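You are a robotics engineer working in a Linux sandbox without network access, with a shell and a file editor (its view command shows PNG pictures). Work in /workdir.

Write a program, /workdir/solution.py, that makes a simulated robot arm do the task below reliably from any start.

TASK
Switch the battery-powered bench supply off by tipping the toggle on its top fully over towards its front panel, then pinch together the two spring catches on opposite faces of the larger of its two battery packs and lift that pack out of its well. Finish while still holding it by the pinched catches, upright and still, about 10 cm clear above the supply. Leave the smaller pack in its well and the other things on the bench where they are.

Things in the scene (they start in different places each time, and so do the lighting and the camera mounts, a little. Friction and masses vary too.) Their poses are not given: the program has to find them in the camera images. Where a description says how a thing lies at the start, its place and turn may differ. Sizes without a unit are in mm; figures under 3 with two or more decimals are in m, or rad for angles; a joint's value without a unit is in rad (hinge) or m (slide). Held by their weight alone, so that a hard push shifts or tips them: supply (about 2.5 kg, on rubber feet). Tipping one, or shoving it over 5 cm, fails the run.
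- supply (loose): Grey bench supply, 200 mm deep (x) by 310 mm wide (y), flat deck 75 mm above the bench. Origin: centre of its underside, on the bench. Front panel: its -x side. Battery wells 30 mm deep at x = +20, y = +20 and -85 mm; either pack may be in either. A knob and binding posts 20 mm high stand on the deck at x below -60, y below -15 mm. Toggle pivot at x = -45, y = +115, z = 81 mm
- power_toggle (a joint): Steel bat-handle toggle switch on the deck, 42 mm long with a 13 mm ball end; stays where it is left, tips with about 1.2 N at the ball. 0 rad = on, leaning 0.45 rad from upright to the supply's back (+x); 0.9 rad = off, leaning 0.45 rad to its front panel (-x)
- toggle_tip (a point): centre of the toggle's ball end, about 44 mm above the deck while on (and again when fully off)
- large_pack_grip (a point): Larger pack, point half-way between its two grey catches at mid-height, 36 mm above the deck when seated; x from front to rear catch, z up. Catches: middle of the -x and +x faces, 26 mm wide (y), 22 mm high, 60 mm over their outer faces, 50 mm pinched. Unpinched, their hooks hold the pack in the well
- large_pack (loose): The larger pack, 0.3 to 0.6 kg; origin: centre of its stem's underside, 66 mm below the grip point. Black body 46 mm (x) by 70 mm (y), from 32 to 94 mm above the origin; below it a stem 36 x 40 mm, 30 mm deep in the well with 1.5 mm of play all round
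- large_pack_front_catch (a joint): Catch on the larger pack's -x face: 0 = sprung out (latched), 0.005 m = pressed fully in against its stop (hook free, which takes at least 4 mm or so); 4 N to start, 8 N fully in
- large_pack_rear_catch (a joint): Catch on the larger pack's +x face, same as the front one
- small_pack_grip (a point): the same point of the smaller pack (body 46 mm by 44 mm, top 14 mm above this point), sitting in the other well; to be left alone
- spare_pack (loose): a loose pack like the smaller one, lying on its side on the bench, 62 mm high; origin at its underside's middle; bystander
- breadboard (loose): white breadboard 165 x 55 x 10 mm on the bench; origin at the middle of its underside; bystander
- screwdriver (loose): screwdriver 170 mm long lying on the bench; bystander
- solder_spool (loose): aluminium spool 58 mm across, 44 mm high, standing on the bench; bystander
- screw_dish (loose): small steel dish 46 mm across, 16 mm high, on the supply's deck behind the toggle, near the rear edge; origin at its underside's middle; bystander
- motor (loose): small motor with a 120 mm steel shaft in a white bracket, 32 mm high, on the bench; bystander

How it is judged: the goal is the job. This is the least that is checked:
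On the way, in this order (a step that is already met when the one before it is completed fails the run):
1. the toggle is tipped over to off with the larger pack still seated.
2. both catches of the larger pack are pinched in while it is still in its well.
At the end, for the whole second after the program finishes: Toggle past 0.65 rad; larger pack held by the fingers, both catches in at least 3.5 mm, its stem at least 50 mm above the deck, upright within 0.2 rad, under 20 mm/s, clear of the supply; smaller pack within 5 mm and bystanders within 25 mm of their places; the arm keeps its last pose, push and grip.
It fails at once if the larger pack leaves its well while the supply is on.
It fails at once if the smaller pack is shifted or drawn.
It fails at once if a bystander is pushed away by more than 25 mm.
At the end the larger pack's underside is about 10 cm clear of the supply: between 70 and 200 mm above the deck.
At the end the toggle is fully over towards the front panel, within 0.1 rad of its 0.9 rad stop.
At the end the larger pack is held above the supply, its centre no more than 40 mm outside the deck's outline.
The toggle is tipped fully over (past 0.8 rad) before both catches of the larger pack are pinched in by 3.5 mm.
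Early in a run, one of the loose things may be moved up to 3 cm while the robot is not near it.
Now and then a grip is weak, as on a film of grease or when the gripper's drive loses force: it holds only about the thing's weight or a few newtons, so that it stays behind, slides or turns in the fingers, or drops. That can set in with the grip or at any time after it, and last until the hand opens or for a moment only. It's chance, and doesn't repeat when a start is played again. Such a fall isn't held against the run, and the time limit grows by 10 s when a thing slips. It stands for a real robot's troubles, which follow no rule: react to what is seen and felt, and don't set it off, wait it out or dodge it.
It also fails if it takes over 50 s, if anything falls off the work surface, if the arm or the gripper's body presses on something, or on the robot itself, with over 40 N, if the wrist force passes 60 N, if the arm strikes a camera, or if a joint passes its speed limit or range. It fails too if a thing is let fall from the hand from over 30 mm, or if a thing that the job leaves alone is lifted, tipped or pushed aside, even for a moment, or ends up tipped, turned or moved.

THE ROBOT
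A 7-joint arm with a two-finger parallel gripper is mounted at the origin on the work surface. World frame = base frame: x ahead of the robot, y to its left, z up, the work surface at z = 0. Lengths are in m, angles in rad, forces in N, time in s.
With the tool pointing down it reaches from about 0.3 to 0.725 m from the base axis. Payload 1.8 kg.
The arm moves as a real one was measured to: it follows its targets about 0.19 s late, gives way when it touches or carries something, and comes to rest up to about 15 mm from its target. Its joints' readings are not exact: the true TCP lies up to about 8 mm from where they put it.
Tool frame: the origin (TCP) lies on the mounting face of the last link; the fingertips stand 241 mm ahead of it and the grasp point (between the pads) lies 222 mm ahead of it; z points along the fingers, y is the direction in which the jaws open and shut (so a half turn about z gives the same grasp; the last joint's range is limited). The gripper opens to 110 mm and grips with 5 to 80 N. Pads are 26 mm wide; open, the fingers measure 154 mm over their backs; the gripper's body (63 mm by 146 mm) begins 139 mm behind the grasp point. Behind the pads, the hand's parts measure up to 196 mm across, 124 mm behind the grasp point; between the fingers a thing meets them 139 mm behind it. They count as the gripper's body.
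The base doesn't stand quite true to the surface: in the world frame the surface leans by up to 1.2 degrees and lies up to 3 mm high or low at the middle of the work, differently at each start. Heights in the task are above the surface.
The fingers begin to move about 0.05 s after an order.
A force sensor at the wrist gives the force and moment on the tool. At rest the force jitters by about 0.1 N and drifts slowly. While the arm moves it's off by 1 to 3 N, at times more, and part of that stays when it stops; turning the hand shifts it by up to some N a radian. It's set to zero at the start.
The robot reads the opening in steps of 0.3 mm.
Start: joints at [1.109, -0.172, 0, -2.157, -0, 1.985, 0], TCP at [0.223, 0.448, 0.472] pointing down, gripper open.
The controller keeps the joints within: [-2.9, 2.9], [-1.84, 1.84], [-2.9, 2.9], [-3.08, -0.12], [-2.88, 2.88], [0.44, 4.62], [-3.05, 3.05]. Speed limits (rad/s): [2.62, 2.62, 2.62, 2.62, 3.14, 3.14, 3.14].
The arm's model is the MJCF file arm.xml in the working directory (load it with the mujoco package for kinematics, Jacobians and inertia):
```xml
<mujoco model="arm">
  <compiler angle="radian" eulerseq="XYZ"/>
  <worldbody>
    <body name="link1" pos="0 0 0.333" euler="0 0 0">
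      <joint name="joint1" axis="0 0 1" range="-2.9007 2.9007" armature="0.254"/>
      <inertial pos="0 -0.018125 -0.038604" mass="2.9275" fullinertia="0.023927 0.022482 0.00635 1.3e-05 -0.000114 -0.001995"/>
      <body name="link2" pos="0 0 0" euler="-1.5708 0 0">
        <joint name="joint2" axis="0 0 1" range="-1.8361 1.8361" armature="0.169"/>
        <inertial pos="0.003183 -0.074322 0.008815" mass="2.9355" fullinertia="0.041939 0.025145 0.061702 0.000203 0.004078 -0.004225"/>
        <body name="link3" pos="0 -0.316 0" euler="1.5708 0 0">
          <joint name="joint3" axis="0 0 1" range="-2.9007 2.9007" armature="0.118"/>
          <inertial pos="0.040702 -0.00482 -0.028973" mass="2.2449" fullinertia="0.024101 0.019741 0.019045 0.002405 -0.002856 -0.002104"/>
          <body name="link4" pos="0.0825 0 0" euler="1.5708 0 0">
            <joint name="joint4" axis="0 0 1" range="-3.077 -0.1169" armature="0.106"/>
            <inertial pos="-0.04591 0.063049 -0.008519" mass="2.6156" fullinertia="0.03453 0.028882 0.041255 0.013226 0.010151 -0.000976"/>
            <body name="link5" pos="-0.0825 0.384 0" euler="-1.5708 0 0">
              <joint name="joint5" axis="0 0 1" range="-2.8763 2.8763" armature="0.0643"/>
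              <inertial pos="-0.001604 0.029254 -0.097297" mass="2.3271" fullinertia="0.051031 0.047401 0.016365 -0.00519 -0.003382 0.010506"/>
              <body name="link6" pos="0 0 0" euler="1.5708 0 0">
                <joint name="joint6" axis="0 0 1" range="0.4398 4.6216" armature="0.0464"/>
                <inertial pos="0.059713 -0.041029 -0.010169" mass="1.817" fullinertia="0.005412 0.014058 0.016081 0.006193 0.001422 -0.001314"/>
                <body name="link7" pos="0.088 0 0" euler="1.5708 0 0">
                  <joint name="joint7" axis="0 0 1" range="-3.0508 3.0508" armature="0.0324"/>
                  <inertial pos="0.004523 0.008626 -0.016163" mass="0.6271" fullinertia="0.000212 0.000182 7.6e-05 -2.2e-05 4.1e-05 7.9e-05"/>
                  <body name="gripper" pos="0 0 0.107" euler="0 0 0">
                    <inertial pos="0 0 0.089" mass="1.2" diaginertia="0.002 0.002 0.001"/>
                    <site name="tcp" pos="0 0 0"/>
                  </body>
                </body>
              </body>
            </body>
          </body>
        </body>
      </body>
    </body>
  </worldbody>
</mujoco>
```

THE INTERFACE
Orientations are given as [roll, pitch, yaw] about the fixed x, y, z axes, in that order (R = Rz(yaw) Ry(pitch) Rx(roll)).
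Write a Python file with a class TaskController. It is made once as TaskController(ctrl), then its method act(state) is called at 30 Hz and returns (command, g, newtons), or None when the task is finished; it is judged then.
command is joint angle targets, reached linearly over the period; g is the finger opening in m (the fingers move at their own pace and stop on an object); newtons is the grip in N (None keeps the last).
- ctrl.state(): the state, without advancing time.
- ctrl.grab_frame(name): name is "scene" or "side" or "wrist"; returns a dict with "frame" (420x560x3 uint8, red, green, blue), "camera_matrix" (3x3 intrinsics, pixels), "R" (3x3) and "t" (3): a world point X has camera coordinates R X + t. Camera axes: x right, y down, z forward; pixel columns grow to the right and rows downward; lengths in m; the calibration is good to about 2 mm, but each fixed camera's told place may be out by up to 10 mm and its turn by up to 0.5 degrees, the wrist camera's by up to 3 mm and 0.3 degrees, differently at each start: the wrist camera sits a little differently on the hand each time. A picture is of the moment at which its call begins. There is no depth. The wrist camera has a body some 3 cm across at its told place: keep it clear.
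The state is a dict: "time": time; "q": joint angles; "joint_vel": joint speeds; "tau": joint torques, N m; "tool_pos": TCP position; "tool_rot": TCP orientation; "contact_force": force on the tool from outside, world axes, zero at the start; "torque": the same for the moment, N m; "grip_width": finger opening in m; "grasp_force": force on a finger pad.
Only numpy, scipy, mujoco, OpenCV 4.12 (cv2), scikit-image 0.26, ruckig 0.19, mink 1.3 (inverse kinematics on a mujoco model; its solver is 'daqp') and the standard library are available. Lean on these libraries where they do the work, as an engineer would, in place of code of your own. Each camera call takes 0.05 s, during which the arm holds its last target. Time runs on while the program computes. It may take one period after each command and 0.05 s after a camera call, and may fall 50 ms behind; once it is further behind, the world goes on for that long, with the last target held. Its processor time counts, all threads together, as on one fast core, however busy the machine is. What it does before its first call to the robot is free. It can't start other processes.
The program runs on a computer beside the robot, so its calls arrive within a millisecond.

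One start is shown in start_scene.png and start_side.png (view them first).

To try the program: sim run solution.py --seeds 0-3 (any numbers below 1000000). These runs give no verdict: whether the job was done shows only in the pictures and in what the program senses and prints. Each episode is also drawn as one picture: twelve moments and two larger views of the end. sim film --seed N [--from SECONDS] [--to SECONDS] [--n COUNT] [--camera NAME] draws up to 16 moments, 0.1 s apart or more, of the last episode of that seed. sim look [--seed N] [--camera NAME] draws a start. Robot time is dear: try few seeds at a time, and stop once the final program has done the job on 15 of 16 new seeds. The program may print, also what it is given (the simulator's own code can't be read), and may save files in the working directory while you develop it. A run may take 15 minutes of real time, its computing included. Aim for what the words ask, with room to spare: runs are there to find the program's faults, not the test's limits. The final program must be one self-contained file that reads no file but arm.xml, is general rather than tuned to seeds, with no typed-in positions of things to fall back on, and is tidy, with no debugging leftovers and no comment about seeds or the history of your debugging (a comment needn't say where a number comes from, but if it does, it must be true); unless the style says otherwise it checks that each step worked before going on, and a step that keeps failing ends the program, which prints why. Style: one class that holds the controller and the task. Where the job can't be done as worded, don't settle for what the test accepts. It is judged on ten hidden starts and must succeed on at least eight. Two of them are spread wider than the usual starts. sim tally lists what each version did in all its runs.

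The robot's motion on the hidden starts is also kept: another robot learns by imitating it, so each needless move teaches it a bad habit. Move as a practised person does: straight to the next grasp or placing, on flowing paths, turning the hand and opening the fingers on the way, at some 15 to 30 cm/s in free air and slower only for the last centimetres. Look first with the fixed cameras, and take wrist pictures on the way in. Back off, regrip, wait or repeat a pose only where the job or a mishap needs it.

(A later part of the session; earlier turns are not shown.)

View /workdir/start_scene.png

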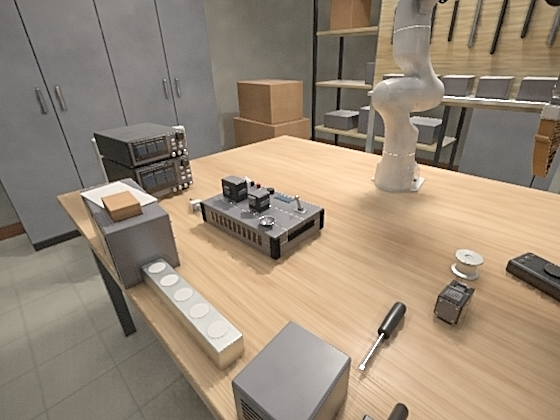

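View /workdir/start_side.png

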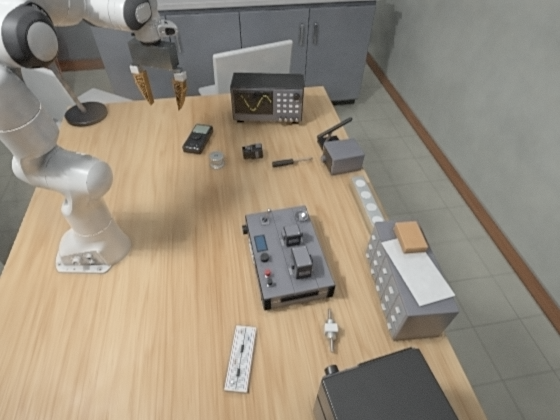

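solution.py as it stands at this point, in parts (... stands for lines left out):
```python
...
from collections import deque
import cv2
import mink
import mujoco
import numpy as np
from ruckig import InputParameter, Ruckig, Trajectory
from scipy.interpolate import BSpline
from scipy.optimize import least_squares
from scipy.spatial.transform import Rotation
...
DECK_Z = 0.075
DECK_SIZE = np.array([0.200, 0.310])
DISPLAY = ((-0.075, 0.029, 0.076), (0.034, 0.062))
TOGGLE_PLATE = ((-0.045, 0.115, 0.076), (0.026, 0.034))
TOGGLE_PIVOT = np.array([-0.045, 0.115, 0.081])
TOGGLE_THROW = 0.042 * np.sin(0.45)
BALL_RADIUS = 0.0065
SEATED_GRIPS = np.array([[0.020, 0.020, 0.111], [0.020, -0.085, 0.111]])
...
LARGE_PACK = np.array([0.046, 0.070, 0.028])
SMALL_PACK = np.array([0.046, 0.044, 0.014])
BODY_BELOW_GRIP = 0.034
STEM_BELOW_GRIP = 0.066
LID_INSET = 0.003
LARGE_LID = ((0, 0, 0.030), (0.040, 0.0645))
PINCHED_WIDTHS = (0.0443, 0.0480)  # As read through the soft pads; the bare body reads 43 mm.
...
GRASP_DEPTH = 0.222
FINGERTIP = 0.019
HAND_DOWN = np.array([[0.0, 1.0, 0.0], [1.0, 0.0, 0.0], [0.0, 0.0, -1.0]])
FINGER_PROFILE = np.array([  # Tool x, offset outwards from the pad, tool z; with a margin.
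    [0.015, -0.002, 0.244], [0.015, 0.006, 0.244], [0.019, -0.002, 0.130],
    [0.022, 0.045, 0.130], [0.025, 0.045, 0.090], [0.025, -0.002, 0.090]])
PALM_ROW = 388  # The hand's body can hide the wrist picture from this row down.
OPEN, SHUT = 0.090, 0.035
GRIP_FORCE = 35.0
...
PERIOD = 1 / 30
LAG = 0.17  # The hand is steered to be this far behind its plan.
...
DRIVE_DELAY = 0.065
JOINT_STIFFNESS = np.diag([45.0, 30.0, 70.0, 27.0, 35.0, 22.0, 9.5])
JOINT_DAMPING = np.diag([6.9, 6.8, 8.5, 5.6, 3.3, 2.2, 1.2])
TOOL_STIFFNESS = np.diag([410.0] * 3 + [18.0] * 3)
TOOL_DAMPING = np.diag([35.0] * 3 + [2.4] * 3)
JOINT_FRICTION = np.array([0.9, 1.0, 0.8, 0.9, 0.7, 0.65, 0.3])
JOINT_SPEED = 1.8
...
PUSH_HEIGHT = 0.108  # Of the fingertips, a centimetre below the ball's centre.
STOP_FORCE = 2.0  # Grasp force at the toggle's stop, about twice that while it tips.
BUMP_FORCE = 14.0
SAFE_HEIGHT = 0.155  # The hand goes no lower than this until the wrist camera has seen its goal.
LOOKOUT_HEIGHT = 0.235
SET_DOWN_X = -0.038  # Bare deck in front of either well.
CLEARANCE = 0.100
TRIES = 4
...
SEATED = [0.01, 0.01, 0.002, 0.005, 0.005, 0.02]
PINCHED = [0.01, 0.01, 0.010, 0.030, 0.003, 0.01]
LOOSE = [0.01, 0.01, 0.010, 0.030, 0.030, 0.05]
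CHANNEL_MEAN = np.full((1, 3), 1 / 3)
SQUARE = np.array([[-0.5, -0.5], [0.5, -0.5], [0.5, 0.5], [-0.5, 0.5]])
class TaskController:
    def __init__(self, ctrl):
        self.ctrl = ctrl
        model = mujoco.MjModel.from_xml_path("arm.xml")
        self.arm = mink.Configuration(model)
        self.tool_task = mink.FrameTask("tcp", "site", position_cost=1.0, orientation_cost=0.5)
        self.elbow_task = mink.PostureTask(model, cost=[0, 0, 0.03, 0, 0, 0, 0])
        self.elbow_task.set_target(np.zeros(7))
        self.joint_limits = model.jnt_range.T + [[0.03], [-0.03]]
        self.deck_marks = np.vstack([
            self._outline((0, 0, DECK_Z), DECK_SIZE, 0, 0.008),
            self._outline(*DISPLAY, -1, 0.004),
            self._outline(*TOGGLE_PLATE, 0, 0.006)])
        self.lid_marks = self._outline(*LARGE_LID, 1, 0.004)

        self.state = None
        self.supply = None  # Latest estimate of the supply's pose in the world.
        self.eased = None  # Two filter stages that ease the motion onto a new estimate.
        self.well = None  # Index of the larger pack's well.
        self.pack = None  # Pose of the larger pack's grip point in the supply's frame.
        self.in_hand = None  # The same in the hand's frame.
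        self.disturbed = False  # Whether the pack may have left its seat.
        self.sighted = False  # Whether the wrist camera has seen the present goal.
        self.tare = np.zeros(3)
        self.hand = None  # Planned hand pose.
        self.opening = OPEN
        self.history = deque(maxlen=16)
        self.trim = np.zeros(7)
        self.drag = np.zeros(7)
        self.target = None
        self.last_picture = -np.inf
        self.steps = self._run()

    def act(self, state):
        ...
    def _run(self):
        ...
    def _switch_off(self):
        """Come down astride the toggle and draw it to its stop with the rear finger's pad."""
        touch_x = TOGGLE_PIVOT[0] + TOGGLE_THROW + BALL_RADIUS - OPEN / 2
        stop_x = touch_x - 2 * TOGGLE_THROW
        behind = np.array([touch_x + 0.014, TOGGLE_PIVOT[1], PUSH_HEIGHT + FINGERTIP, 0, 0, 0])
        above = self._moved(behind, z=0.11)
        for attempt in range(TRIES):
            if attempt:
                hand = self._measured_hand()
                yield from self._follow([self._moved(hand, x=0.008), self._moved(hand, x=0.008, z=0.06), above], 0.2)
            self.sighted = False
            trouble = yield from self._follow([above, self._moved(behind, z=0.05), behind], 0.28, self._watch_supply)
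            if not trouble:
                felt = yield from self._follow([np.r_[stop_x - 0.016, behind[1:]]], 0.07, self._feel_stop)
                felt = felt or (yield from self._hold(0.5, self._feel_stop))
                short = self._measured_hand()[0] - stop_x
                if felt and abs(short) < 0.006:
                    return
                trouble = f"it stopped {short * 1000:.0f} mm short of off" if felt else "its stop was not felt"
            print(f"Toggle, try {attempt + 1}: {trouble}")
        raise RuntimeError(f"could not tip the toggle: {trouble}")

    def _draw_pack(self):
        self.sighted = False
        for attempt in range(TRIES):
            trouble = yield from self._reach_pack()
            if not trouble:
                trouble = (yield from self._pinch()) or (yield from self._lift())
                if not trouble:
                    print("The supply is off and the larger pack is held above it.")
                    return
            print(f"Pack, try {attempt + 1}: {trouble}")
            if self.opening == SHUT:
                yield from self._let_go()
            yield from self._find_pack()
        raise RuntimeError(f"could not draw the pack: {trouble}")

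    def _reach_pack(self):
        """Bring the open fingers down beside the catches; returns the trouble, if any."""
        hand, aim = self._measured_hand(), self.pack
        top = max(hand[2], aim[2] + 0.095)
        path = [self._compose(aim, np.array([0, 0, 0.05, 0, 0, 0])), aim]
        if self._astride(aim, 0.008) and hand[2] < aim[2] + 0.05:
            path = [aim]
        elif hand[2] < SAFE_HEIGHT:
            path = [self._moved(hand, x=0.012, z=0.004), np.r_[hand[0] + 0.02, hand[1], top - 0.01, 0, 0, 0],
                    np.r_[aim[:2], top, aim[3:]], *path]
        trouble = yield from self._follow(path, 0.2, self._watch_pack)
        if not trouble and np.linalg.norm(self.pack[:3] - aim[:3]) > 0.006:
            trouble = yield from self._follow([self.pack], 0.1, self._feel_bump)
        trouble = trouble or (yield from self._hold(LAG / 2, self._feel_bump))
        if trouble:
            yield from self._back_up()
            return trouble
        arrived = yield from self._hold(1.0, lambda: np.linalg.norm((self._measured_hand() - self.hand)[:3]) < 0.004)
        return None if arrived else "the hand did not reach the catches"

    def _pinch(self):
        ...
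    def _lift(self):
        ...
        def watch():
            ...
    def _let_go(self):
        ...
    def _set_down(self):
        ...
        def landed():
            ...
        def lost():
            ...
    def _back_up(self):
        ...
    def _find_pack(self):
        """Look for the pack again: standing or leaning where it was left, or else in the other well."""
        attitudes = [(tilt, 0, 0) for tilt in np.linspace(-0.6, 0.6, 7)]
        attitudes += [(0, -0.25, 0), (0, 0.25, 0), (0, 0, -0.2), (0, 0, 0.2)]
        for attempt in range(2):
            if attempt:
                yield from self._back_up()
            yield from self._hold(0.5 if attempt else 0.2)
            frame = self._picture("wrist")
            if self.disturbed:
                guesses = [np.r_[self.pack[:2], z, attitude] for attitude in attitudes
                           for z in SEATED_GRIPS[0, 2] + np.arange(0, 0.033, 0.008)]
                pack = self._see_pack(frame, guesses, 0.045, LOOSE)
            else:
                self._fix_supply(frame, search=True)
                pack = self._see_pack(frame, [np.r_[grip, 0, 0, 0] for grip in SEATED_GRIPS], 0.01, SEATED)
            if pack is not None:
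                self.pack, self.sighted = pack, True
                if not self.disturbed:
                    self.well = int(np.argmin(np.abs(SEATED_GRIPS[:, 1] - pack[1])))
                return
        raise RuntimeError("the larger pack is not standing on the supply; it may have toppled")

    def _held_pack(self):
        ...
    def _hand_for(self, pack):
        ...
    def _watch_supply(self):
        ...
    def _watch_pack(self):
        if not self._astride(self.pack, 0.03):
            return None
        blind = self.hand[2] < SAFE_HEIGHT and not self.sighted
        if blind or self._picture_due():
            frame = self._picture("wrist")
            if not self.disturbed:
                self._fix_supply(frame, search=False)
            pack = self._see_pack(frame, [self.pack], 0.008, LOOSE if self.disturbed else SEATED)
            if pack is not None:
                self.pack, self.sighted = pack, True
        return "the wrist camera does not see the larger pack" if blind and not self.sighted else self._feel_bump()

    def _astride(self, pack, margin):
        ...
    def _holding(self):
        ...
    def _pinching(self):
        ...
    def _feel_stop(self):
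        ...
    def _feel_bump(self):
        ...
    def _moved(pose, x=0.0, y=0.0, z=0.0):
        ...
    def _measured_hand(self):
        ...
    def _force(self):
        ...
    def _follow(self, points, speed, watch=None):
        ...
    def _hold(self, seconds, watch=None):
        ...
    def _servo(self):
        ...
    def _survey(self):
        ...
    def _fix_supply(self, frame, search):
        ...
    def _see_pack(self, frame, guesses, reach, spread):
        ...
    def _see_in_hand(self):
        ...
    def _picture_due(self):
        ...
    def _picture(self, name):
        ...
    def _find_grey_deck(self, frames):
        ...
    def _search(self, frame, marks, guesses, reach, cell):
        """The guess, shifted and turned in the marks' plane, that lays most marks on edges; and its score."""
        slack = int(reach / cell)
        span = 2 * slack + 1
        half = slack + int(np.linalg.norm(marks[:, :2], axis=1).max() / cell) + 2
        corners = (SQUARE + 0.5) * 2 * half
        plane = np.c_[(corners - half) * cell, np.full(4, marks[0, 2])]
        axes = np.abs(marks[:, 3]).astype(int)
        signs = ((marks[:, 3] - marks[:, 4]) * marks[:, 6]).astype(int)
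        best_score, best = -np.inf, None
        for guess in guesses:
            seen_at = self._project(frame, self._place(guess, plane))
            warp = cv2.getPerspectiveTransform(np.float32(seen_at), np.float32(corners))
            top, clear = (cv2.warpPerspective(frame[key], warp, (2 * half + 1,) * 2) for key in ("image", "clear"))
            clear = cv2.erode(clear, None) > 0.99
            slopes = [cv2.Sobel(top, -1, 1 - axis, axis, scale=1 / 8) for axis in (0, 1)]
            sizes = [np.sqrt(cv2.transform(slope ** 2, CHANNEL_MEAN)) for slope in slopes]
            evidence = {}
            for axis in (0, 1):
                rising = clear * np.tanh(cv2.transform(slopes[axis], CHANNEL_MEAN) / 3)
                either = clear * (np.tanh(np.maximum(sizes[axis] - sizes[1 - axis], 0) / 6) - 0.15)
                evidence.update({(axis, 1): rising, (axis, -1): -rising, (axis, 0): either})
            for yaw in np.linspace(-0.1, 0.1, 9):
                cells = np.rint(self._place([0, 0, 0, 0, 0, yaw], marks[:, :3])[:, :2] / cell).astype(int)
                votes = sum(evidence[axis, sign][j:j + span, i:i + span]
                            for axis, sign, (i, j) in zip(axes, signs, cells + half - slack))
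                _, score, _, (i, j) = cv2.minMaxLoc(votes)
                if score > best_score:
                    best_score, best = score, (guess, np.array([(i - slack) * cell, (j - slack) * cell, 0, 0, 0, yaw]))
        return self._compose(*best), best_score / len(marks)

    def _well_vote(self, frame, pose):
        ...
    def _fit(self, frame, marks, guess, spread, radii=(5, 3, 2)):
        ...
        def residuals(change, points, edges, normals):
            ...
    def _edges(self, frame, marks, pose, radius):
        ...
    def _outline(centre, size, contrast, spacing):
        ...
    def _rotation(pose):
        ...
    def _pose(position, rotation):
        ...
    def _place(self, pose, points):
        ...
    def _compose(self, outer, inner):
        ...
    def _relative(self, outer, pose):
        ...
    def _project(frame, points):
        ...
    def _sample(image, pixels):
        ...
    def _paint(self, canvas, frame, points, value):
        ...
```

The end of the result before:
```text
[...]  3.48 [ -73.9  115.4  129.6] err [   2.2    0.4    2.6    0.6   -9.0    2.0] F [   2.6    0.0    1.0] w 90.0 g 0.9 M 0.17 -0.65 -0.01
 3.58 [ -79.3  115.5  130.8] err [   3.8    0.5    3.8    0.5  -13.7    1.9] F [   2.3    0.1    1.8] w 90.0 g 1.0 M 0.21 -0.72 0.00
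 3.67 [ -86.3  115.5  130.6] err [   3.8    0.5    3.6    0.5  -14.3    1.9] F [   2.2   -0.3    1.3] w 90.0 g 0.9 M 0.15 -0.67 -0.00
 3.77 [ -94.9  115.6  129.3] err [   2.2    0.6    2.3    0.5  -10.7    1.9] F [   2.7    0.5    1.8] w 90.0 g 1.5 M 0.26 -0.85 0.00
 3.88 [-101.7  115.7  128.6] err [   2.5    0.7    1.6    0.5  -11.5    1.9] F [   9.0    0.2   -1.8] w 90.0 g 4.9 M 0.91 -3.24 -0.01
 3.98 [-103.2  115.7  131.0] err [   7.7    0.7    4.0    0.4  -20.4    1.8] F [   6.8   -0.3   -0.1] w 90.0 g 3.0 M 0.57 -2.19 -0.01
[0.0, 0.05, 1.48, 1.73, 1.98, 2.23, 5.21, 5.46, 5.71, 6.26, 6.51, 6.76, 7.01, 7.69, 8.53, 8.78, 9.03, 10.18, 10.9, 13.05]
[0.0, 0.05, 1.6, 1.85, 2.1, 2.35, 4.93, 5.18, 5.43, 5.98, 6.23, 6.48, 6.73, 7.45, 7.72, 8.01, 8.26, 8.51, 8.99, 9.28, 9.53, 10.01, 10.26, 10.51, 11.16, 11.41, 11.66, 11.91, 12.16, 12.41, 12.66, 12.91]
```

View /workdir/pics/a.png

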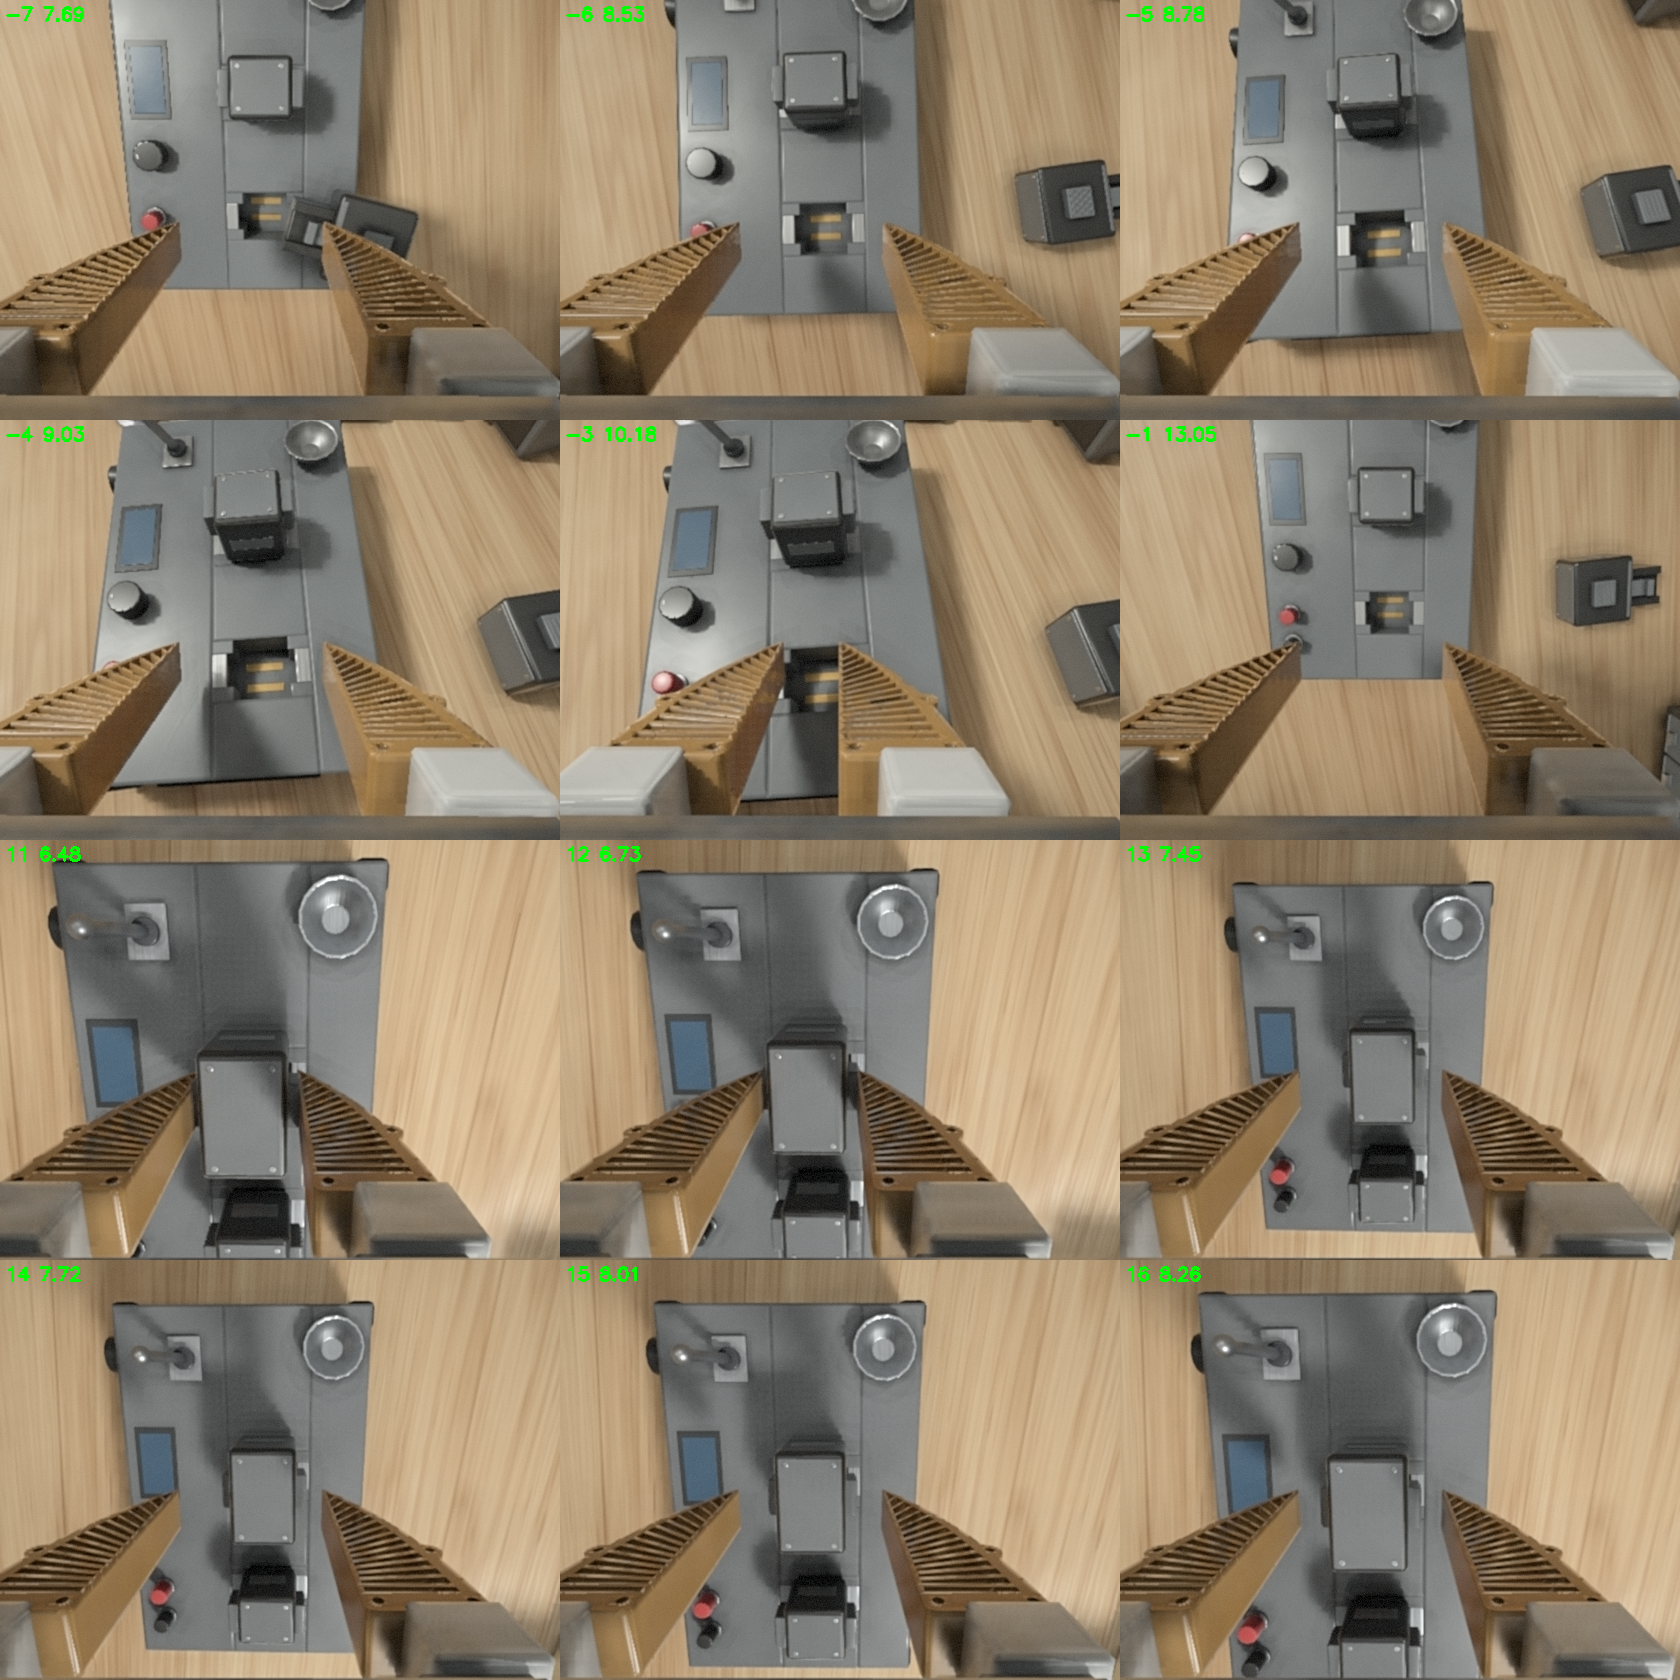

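```bash
cd /workdir; cat > dev/inh.py <<'E'
import sys; sys.path.insert(0,'.')
import pickle,glob,time,numpy as np,solution as S,cv2
np.set_printoptions(precision=1,suppress=True,linewidth=220,formatter={'float':lambda v:'%5.1f'%v})
class C:
    def state(s): return s.st
    def grab_frame(s,n): return s.f
W=[];N=0
for fn in sorted(glob.glob('data/run_*'))[int(sys.argv[1]):]:
    d=pickle.load(open(fn,'rb')); c=C(); T=S.TaskController(c); T.opening=S.SHUT; seg=[[]]
    for f in d['F'][2:]:
        if .0443<f[1]['grip_width']<.048 and f[1]['grasp_force']>20: seg[-1].append(f)
        elif seg[-1]: seg.append([])
    for sg in seg:
        if len(sg)<2: continue
        T.in_hand=np.zeros(6); R=[]; ok=[]
        for n,st,f,sup,pack in sg:
            c.st,c.f=st,f; T.supply=sup; ok.append(T._see_in_hand()); R.append(T.in_hand.copy())
        sl=np.array([T._relative(R[0],r) for r in R]); w=[np.linalg.norm(sl[:,:3],axis=1).max()*1e3,abs(sl[:,3]).max()*100,len(ok)-sum(ok),*(R[0][:3]*1e3),R[0][3]*100]; W.append(w); N+=len(R)
        if w[0]>3 or w[1]>1 or w[2] or abs(w[-1])>1: print(fn,np.array(w))
print(len(W),N,np.max(W,0),np.min(W,0))
E
python dev/inh.py 0
```

```text
data/run_19485475777.pkl [  3.9  15.8   0.0  -2.7   1.6   2.5   0.0]
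41 288 [  3.9  15.8   0.0   0.5   3.7   6.8   0.0] [  0.1   0.0   0.0  -4.1  -5.9  -3.6   0.0]
```

```bash
cd /workdir; python - <<'E'
s=open('solution.py').read()
def rep(a,b):
    global s
    assert a in s,a
    s=s.replace(a,b)
rep('''            for yaw in np.linspace(-0.1, 0.1, 9):
''','''            shifts = []
            for yaw in np.linspace(-0.1, 0.1, 9):
''')
rep('''                if score > best_score:
                    best_score, best = score, (guess, np.array([(i - slack) * cell, (j - slack) * cell, 0, 0, 0, yaw]))
        return self._compose(*best), best_score / len(marks)''','''                shifts.append((score / len(marks), (i - slack) * cell, (j - slack) * cell, yaw))
            score, x, y, yaw = max(shifts)
            if score > best_score + 0.03:  # Earlier guesses are the likelier.
                best_score, best = score, self._compose(guess, np.array([x, y, 0, 0, 0, yaw]))
        return best, best_score''')
rep('''        attitudes = [(tilt, 0, 0) for tilt in np.linspace(-0.6, 0.6, 7)]
''','''        attitudes = [(tilt, 0, 0) for tilt in (0, 0.2, -0.2, 0.4, -0.4, 0.6, -0.6)]
''')
rep("self.pack, self.sighted = pack, True\n                if not self.disturbed","self.pack = pack\n                if not self.disturbed")
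rep("    def _draw_pack(self):\n        self.sighted = False\n","    def _draw_pack(self):\n")
rep("        trouble = yield from self._follow(path, 0.2, self._watch_pack)","        self.sighted = False\n        trouble = yield from self._follow(path, 0.2, self._watch_pack)")
open('solution.py','w').write(s)
E
python dev/inh.py 0; sed -n 1,330p solution.py
```

```text
41 288 [  2.8   0.0   0.0   0.6   3.6   6.8   0.0] [  0.1   0.0   0.0  -4.0  -5.9  -2.1   0.0]
"""Switch the bench supply off, then pinch its larger battery pack and lift it out.

The fixed cameras find the supply and tell the packs apart; wrist pictures taken on
the way in refine its pose. All hand motion is planned in the supply's frame, with the
jaws along its x axis, so that one grip opening serves both the toggle and the pack.

A pose is a 6-vector: position and rotation vector. A hand pose is that of the grasp
point in the supply's frame, its rotation counted from HAND_DOWN.
"""
from collections import deque

import cv2
import mink
import mujoco
import numpy as np
from ruckig import InputParameter, Ruckig, Trajectory
from scipy.interpolate import BSpline
from scipy.optimize import least_squares
from scipy.spatial.transform import Rotation

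# Supply, in its own frame.
DECK_Z = 0.075
DECK_SIZE = np.array([0.200, 0.310])
DISPLAY = ((-0.075, 0.029, 0.076), (0.034, 0.062))
TOGGLE_PLATE = ((-0.045, 0.115, 0.076), (0.026, 0.034))
TOGGLE_PIVOT = np.array([-0.045, 0.115, 0.081])
TOGGLE_THROW = 0.042 * np.sin(0.45)
BALL_RADIUS = 0.0065
SEATED_GRIPS = np.array([[0.020, 0.020, 0.111], [0.020, -0.085, 0.111]])

# Packs: depth, width and height of the body's top above the grip point.
LARGE_PACK = np.array([0.046, 0.070, 0.028])
SMALL_PACK = np.array([0.046, 0.044, 0.014])
BODY_BELOW_GRIP = 0.034
STEM_BELOW_GRIP = 0.066
LID_INSET = 0.003
LARGE_LID = ((0, 0, 0.030), (0.040, 0.0645))
PINCHED_WIDTHS = (0.0443, 0.0480)  # As read through the soft pads; the bare body reads 43 mm.

# Hand.
GRASP_DEPTH = 0.222
FINGERTIP = 0.019
HAND_DOWN = np.array([[0.0, 1.0, 0.0], [1.0, 0.0, 0.0], [0.0, 0.0, -1.0]])
FINGER_PROFILE = np.array([  # Tool x, offset outwards from the pad, tool z; with a margin.
    [0.015, -0.002, 0.244], [0.015, 0.006, 0.244], [0.019, -0.002, 0.130],
    [0.022, 0.045, 0.130], [0.025, 0.045, 0.090], [0.025, -0.002, 0.090]])
PALM_ROW = 388  # The hand's body can hide the wrist picture from this row down.
OPEN, SHUT = 0.090, 0.035
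GRIP_FORCE = 35.0

# Arm.
PERIOD = 1 / 30
LAG = 0.17  # The hand is steered to be this far behind its plan.
# The drive, fitted to logged motion: a delay, springs and dampers at the joints and the tool, dry friction.
DRIVE_DELAY = 0.065
JOINT_STIFFNESS = np.diag([45.0, 30.0, 70.0, 27.0, 35.0, 22.0, 9.5])
JOINT_DAMPING = np.diag([6.9, 6.8, 8.5, 5.6, 3.3, 2.2, 1.2])
TOOL_STIFFNESS = np.diag([410.0] * 3 + [18.0] * 3)
TOOL_DAMPING = np.diag([35.0] * 3 + [2.4] * 3)
JOINT_FRICTION = np.array([0.9, 1.0, 0.8, 0.9, 0.7, 0.65, 0.3])
JOINT_SPEED = 1.8

# Task.
PUSH_HEIGHT = 0.108  # Of the fingertips, a centimetre below the ball's centre.
STOP_FORCE = 2.0  # Grasp force at the toggle's stop, about twice that while it tips.
BUMP_FORCE = 14.0
SAFE_HEIGHT = 0.155  # The hand goes no lower than this until the wrist camera has seen its goal.
LOOKOUT_HEIGHT = 0.235
SET_DOWN_X = -0.038  # Bare deck in front of either well.
CLEARANCE = 0.100
TRIES = 4

# How far an edge fit is expected to move each part of the pack's pose.
SEATED = [0.01, 0.01, 0.002, 0.005, 0.005, 0.02]
PINCHED = [0.01, 0.01, 0.010, 0.030, 0.003, 0.01]
LOOSE = [0.01, 0.01, 0.010, 0.030, 0.030, 0.05]

CHANNEL_MEAN = np.full((1, 3), 1 / 3)
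SQUARE = np.array([[-0.5, -0.5], [0.5, -0.5], [0.5, 0.5], [-0.5, 0.5]])


class TaskController:
    def __init__(self, ctrl):
        self.ctrl = ctrl
        model = mujoco.MjModel.from_xml_path("arm.xml")
        self.arm = mink.Configuration(model)
        self.tool_task = mink.FrameTask("tcp", "site", position_cost=1.0, orientation_cost=0.5)
        self.elbow_task = mink.PostureTask(model, cost=[0, 0, 0.03, 0, 0, 0, 0])
        self.elbow_task.set_target(np.zeros(7))
        self.joint_limits = model.jnt_range.T + [[0.03], [-0.03]]
        self.deck_marks = np.vstack([
            self._outline((0, 0, DECK_Z), DECK_SIZE, 0, 0.008),
            self._outline(*DISPLAY, -1, 0.004),
            self._outline(*TOGGLE_PLATE, 0, 0.006)])
        self.lid_marks = self._outline(*LARGE_LID, 1, 0.004)

        self.state = None
        self.supply = None  # Latest estimate of the supply's pose in the world.
        self.eased = None  # Two filter stages that ease the motion onto a new estimate.
        self.well = None  # Index of the larger pack's well.
        self.pack = None  # Pose of the larger pack's grip point in the supply's frame.
        self.in_hand = None  # The same in the hand's frame.
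        self.disturbed = False  # Whether the pack may have left its seat.
        self.sighted = False  # Whether the wrist camera has seen the present goal.
        self.tare = np.zeros(3)
        self.hand = None  # Planned hand pose.
        self.opening = OPEN
        self.history = deque(maxlen=16)
        self.trim = np.zeros(7)
        self.drag = np.zeros(7)
        self.target = None
        self.last_picture = -np.inf
        self.steps = self._run()

    def act(self, state):
        self.state = state
        try:
            return next(self.steps, None)
        except RuntimeError as error:
            print(f"Stopped: {error}")
            return None

    # ------------------------------------------------------------------ task

    def _run(self):
        self._survey()
        self.arm.update(self.state["q"])
        self.target = np.array(self.state["q"])
        self.history.append(np.r_[self.state["time"], self.target])
        self.hand = self._measured_hand()
        yield from self._switch_off()
        yield from self._draw_pack()

    def _switch_off(self):
        """Come down astride the toggle and draw it to its stop with the rear finger's pad."""
        touch_x = TOGGLE_PIVOT[0] + TOGGLE_THROW + BALL_RADIUS - OPEN / 2
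        stop_x = touch_x - 2 * TOGGLE_THROW
        behind = np.array([touch_x + 0.014, TOGGLE_PIVOT[1], PUSH_HEIGHT + FINGERTIP, 0, 0, 0])
        above = self._moved(behind, z=0.11)
        for attempt in range(TRIES):
            if attempt:
                hand = self._measured_hand()
                yield from self._follow([self._moved(hand, x=0.008), self._moved(hand, x=0.008, z=0.06), above], 0.2)
            self.sighted = False
            trouble = yield from self._follow([above, self._moved(behind, z=0.05), behind], 0.28, self._watch_supply)
            if not trouble:
                felt = yield from self._follow([np.r_[stop_x - 0.016, behind[1:]]], 0.07, self._feel_stop)
                felt = felt or (yield from self._hold(0.5, self._feel_stop))
                short = self._measured_hand()[0] - stop_x
                if felt and abs(short) < 0.006:
                    return
                trouble = f"it stopped {short * 1000:.0f} mm short of off" if felt else "its stop was not felt"
            print(f"Toggle, try {attempt + 1}: {trouble}")
        raise RuntimeError(f"could not tip the toggle: {trouble}")

    def _draw_pack(self):
        for attempt in range(TRIES):
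            trouble = yield from self._reach_pack()
            if not trouble:
                trouble = (yield from self._pinch()) or (yield from self._lift())
                if not trouble:
                    print("The supply is off and the larger pack is held above it.")
                    return
            print(f"Pack, try {attempt + 1}: {trouble}")
            if self.opening == SHUT:
                yield from self._let_go()
            yield from self._find_pack()
        raise RuntimeError(f"could not draw the pack: {trouble}")

    def _reach_pack(self):
        """Bring the open fingers down beside the catches; returns the trouble, if any."""
        hand, aim = self._measured_hand(), self.pack
        top = max(hand[2], aim[2] + 0.095)
        path = [self._compose(aim, np.array([0, 0, 0.05, 0, 0, 0])), aim]
        if self._astride(aim, 0.008) and hand[2] < aim[2] + 0.05:
            path = [aim]
        elif hand[2] < SAFE_HEIGHT:
            path = [self._moved(hand, x=0.012, z=0.004), np.r_[hand[0] + 0.02, hand[1], top - 0.01, 0, 0, 0],
                    np.r_[aim[:2], top, aim[3:]], *path]
        self.sighted = False
        trouble = yield from self._follow(path, 0.2, self._watch_pack)
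        if not trouble and np.linalg.norm(self.pack[:3] - aim[:3]) > 0.006:
            trouble = yield from self._follow([self.pack], 0.1, self._feel_bump)
        trouble = trouble or (yield from self._hold(LAG / 2, self._feel_bump))
        if trouble:
            yield from self._back_up()
            return trouble
        arrived = yield from self._hold(1.0, lambda: np.linalg.norm((self._measured_hand() - self.hand)[:3]) < 0.004)
        return None if arrived else "the hand did not reach the catches"

    def _pinch(self):
        self.tare = self._force()
        self.opening, self.in_hand, self.disturbed = SHUT, np.zeros(6), True
        pinched = yield from self._hold(0.8, self._pinching)
        yield from self._hold(0.05)
        self.sighted = self._see_in_hand()
        self.pack = self._held_pack()
        if not (pinched and self._pinching()):
            return f"the catches did not go in (opening {self.state['grip_width'] * 1000:.0f} mm)"
        return None

    def _lift(self):
        """Draw the pack up and bring it to rest, upright, at its height over the deck."""
        gripped_at = self.in_hand

        def watch():
            if not self._pinching():
                return f"the pinch gave way (opening {self.state['grip_width'] * 1000:.0f} mm)"
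            if np.linalg.norm(self._force() - self.tare) > BUMP_FORCE + 4:
                return "the pack is caught"
            if self.sighted and self._picture_due():
                seen = self._see_in_hand()
                slip = self._relative(gripped_at, self.in_hand)
                if not seen or np.linalg.norm(slip[:3]) > 0.007 or abs(slip[3]) > 0.13:
                    return "the pack slipped in the fingers"
            return None

        top = np.r_[self.pack[:2], DECK_Z + CLEARANCE + STEM_BELOW_GRIP, 0, 0, self.pack[5]]
        path = [self._moved(self._measured_hand(), z=0.05), self._hand_for(top)]
        trouble = (yield from self._follow(path, 0.15, watch)) or (yield from self._hold(0.45, watch))
        if not trouble and abs(self._held_pack()[2] - top[2]) > 0.02:
            return "the pack did not reach its height"
        return trouble

    def _let_go(self):
        """Open the hand, having first set the pack down if it still hangs in the fingers."""
        yield from self._hold(LAG)
        if self._holding():
            yield from self._set_down()
        self.opening = OPEN
        if not (yield from self._hold(1.5, lambda: self.state["grip_width"] > OPEN - 0.004)):
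            raise RuntimeError("the fingers do not open")

    def _set_down(self):
        """Lower the pack back if it has barely left its place; else stand it on the bare deck.

        The well has too little play to take it back from a grip that slips.
        """
        def landed():
            return not self._holding() or self._force()[2] - self.tare[2] > 2.0

        def lost():
            if self._picture_due():
                self._see_in_hand()
            return not self._holding() or self._feel_bump()

        seen = self._see_in_hand()
        held, standing_z = self._held_pack(), DECK_Z + STEM_BELOW_GRIP
        if seen and held[2] > max(standing_z - 0.004, self.pack[2] + 0.008):
            self.pack = np.array([SET_DOWN_X, SEATED_GRIPS[self.well, 1], standing_z, 0, 0, 0])
            over = max(held[2] - 0.03, standing_z + 0.025)
            path = [np.r_[held[:2], over, 0, 0, 0], np.r_[self.pack[:2], over, 0, 0, 0], self._moved(self.pack, z=0.012)]
            if (yield from self._follow([self._hand_for(pose) for pose in path], 0.2, lost)):
                return
        if self._held_pack()[2] > self.pack[2] + 0.005:
            if not (yield from self._follow([self._hand_for(self._moved(self.pack, z=-0.005))], 0.08, landed)):
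                yield from self._hold(0.3, landed)

    def _back_up(self):
        hand = self._measured_hand()
        lookout = np.r_[self.pack[:2], LOOKOUT_HEIGHT, 0, 0, 0]
        yield from self._follow([self._compose(hand, np.array([0, 0, 0.06, 0, 0, 0])), lookout], 0.2)

    def _find_pack(self):
        """Look for the pack again: standing or leaning where it was left, or else in the other well."""
        attitudes = [(tilt, 0, 0) for tilt in (0, 0.2, -0.2, 0.4, -0.4, 0.6, -0.6)]
        attitudes += [(0, -0.25, 0), (0, 0.25, 0), (0, 0, -0.2), (0, 0, 0.2)]
        for attempt in range(2):
            if attempt:
                yield from self._back_up()
            yield from self._hold(0.5 if attempt else 0.2)
            frame = self._picture("wrist")
            if self.disturbed:
                guesses = [np.r_[self.pack[:2], z, attitude] for attitude in attitudes
                           for z in SEATED_GRIPS[0, 2] + np.arange(0, 0.033, 0.008)]
                pack = self._see_pack(frame, guesses, 0.045, LOOSE)
            else:
                self._fix_supply(frame, search=True)
                pack = self._see_pack(frame, [np.r_[grip, 0, 0, 0] for grip in SEATED_GRIPS], 0.01, SEATED)
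            if pack is not None:
                self.pack = pack
                if not self.disturbed:
                    self.well = int(np.argmin(np.abs(SEATED_GRIPS[:, 1] - pack[1])))
                return
        raise RuntimeError("the larger pack is not standing on the supply; it may have toppled")

    def _held_pack(self):
        return self._compose(self._measured_hand(), self.in_hand)

    def _hand_for(self, pack):
        """The hand pose that puts the held pack at this pose."""
        return self._compose(pack, self._relative(self.in_hand, np.zeros(6)))

    # ---------------------------------------------------------------- checks

    def _watch_supply(self):
        blind = self.hand[2] < SAFE_HEIGHT and not self.sighted
        near = np.linalg.norm(self._measured_hand()[:2] - TOGGLE_PIVOT[:2]) < 0.12
        if blind or (near and self._picture_due()):
            self.sighted |= self._fix_supply(self._picture("wrist"), search=True)
        return "the wrist camera does not see the supply" if blind and not self.sighted else self._feel_bump()

    def _watch_pack(self):
        if not self._astride(self.pack, 0.03):
            return None
        blind = self.hand[2] < SAFE_HEIGHT and not self.sighted
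        if blind or self._picture_due():
            frame = self._picture("wrist")
            if not self.disturbed:
                self._fix_supply(frame, search=False)
            pack = self._see_pack(frame, [self.pack], 0.008, LOOSE if self.disturbed else SEATED)
            if pack is not None:
                self.pack, self.sighted = pack, True
        return "the wrist camera does not see the larger pack" if blind and not self.sighted else self._feel_bump()

    def _astride(self, pack, margin):
        """Whether the hand is this close to the pack's upright axis."""
        return np.linalg.norm(self._relative(pack, self._measured_hand())[:2]) < margin

    def _holding(self):
        return self.state["grip_width"] > SHUT + 0.004 and self.state["grasp_force"] > 0.2

    def _pinching(self):
        low, high = PINCHED_WIDTHS
        return low < self.state["grip_width"] < high and self.state["grasp_force"] > 0.5 * GRIP_FORCE

    def _feel_stop(self):
        return self.state["grasp_force"] > STOP_FORCE

    def _feel_bump(self):
```

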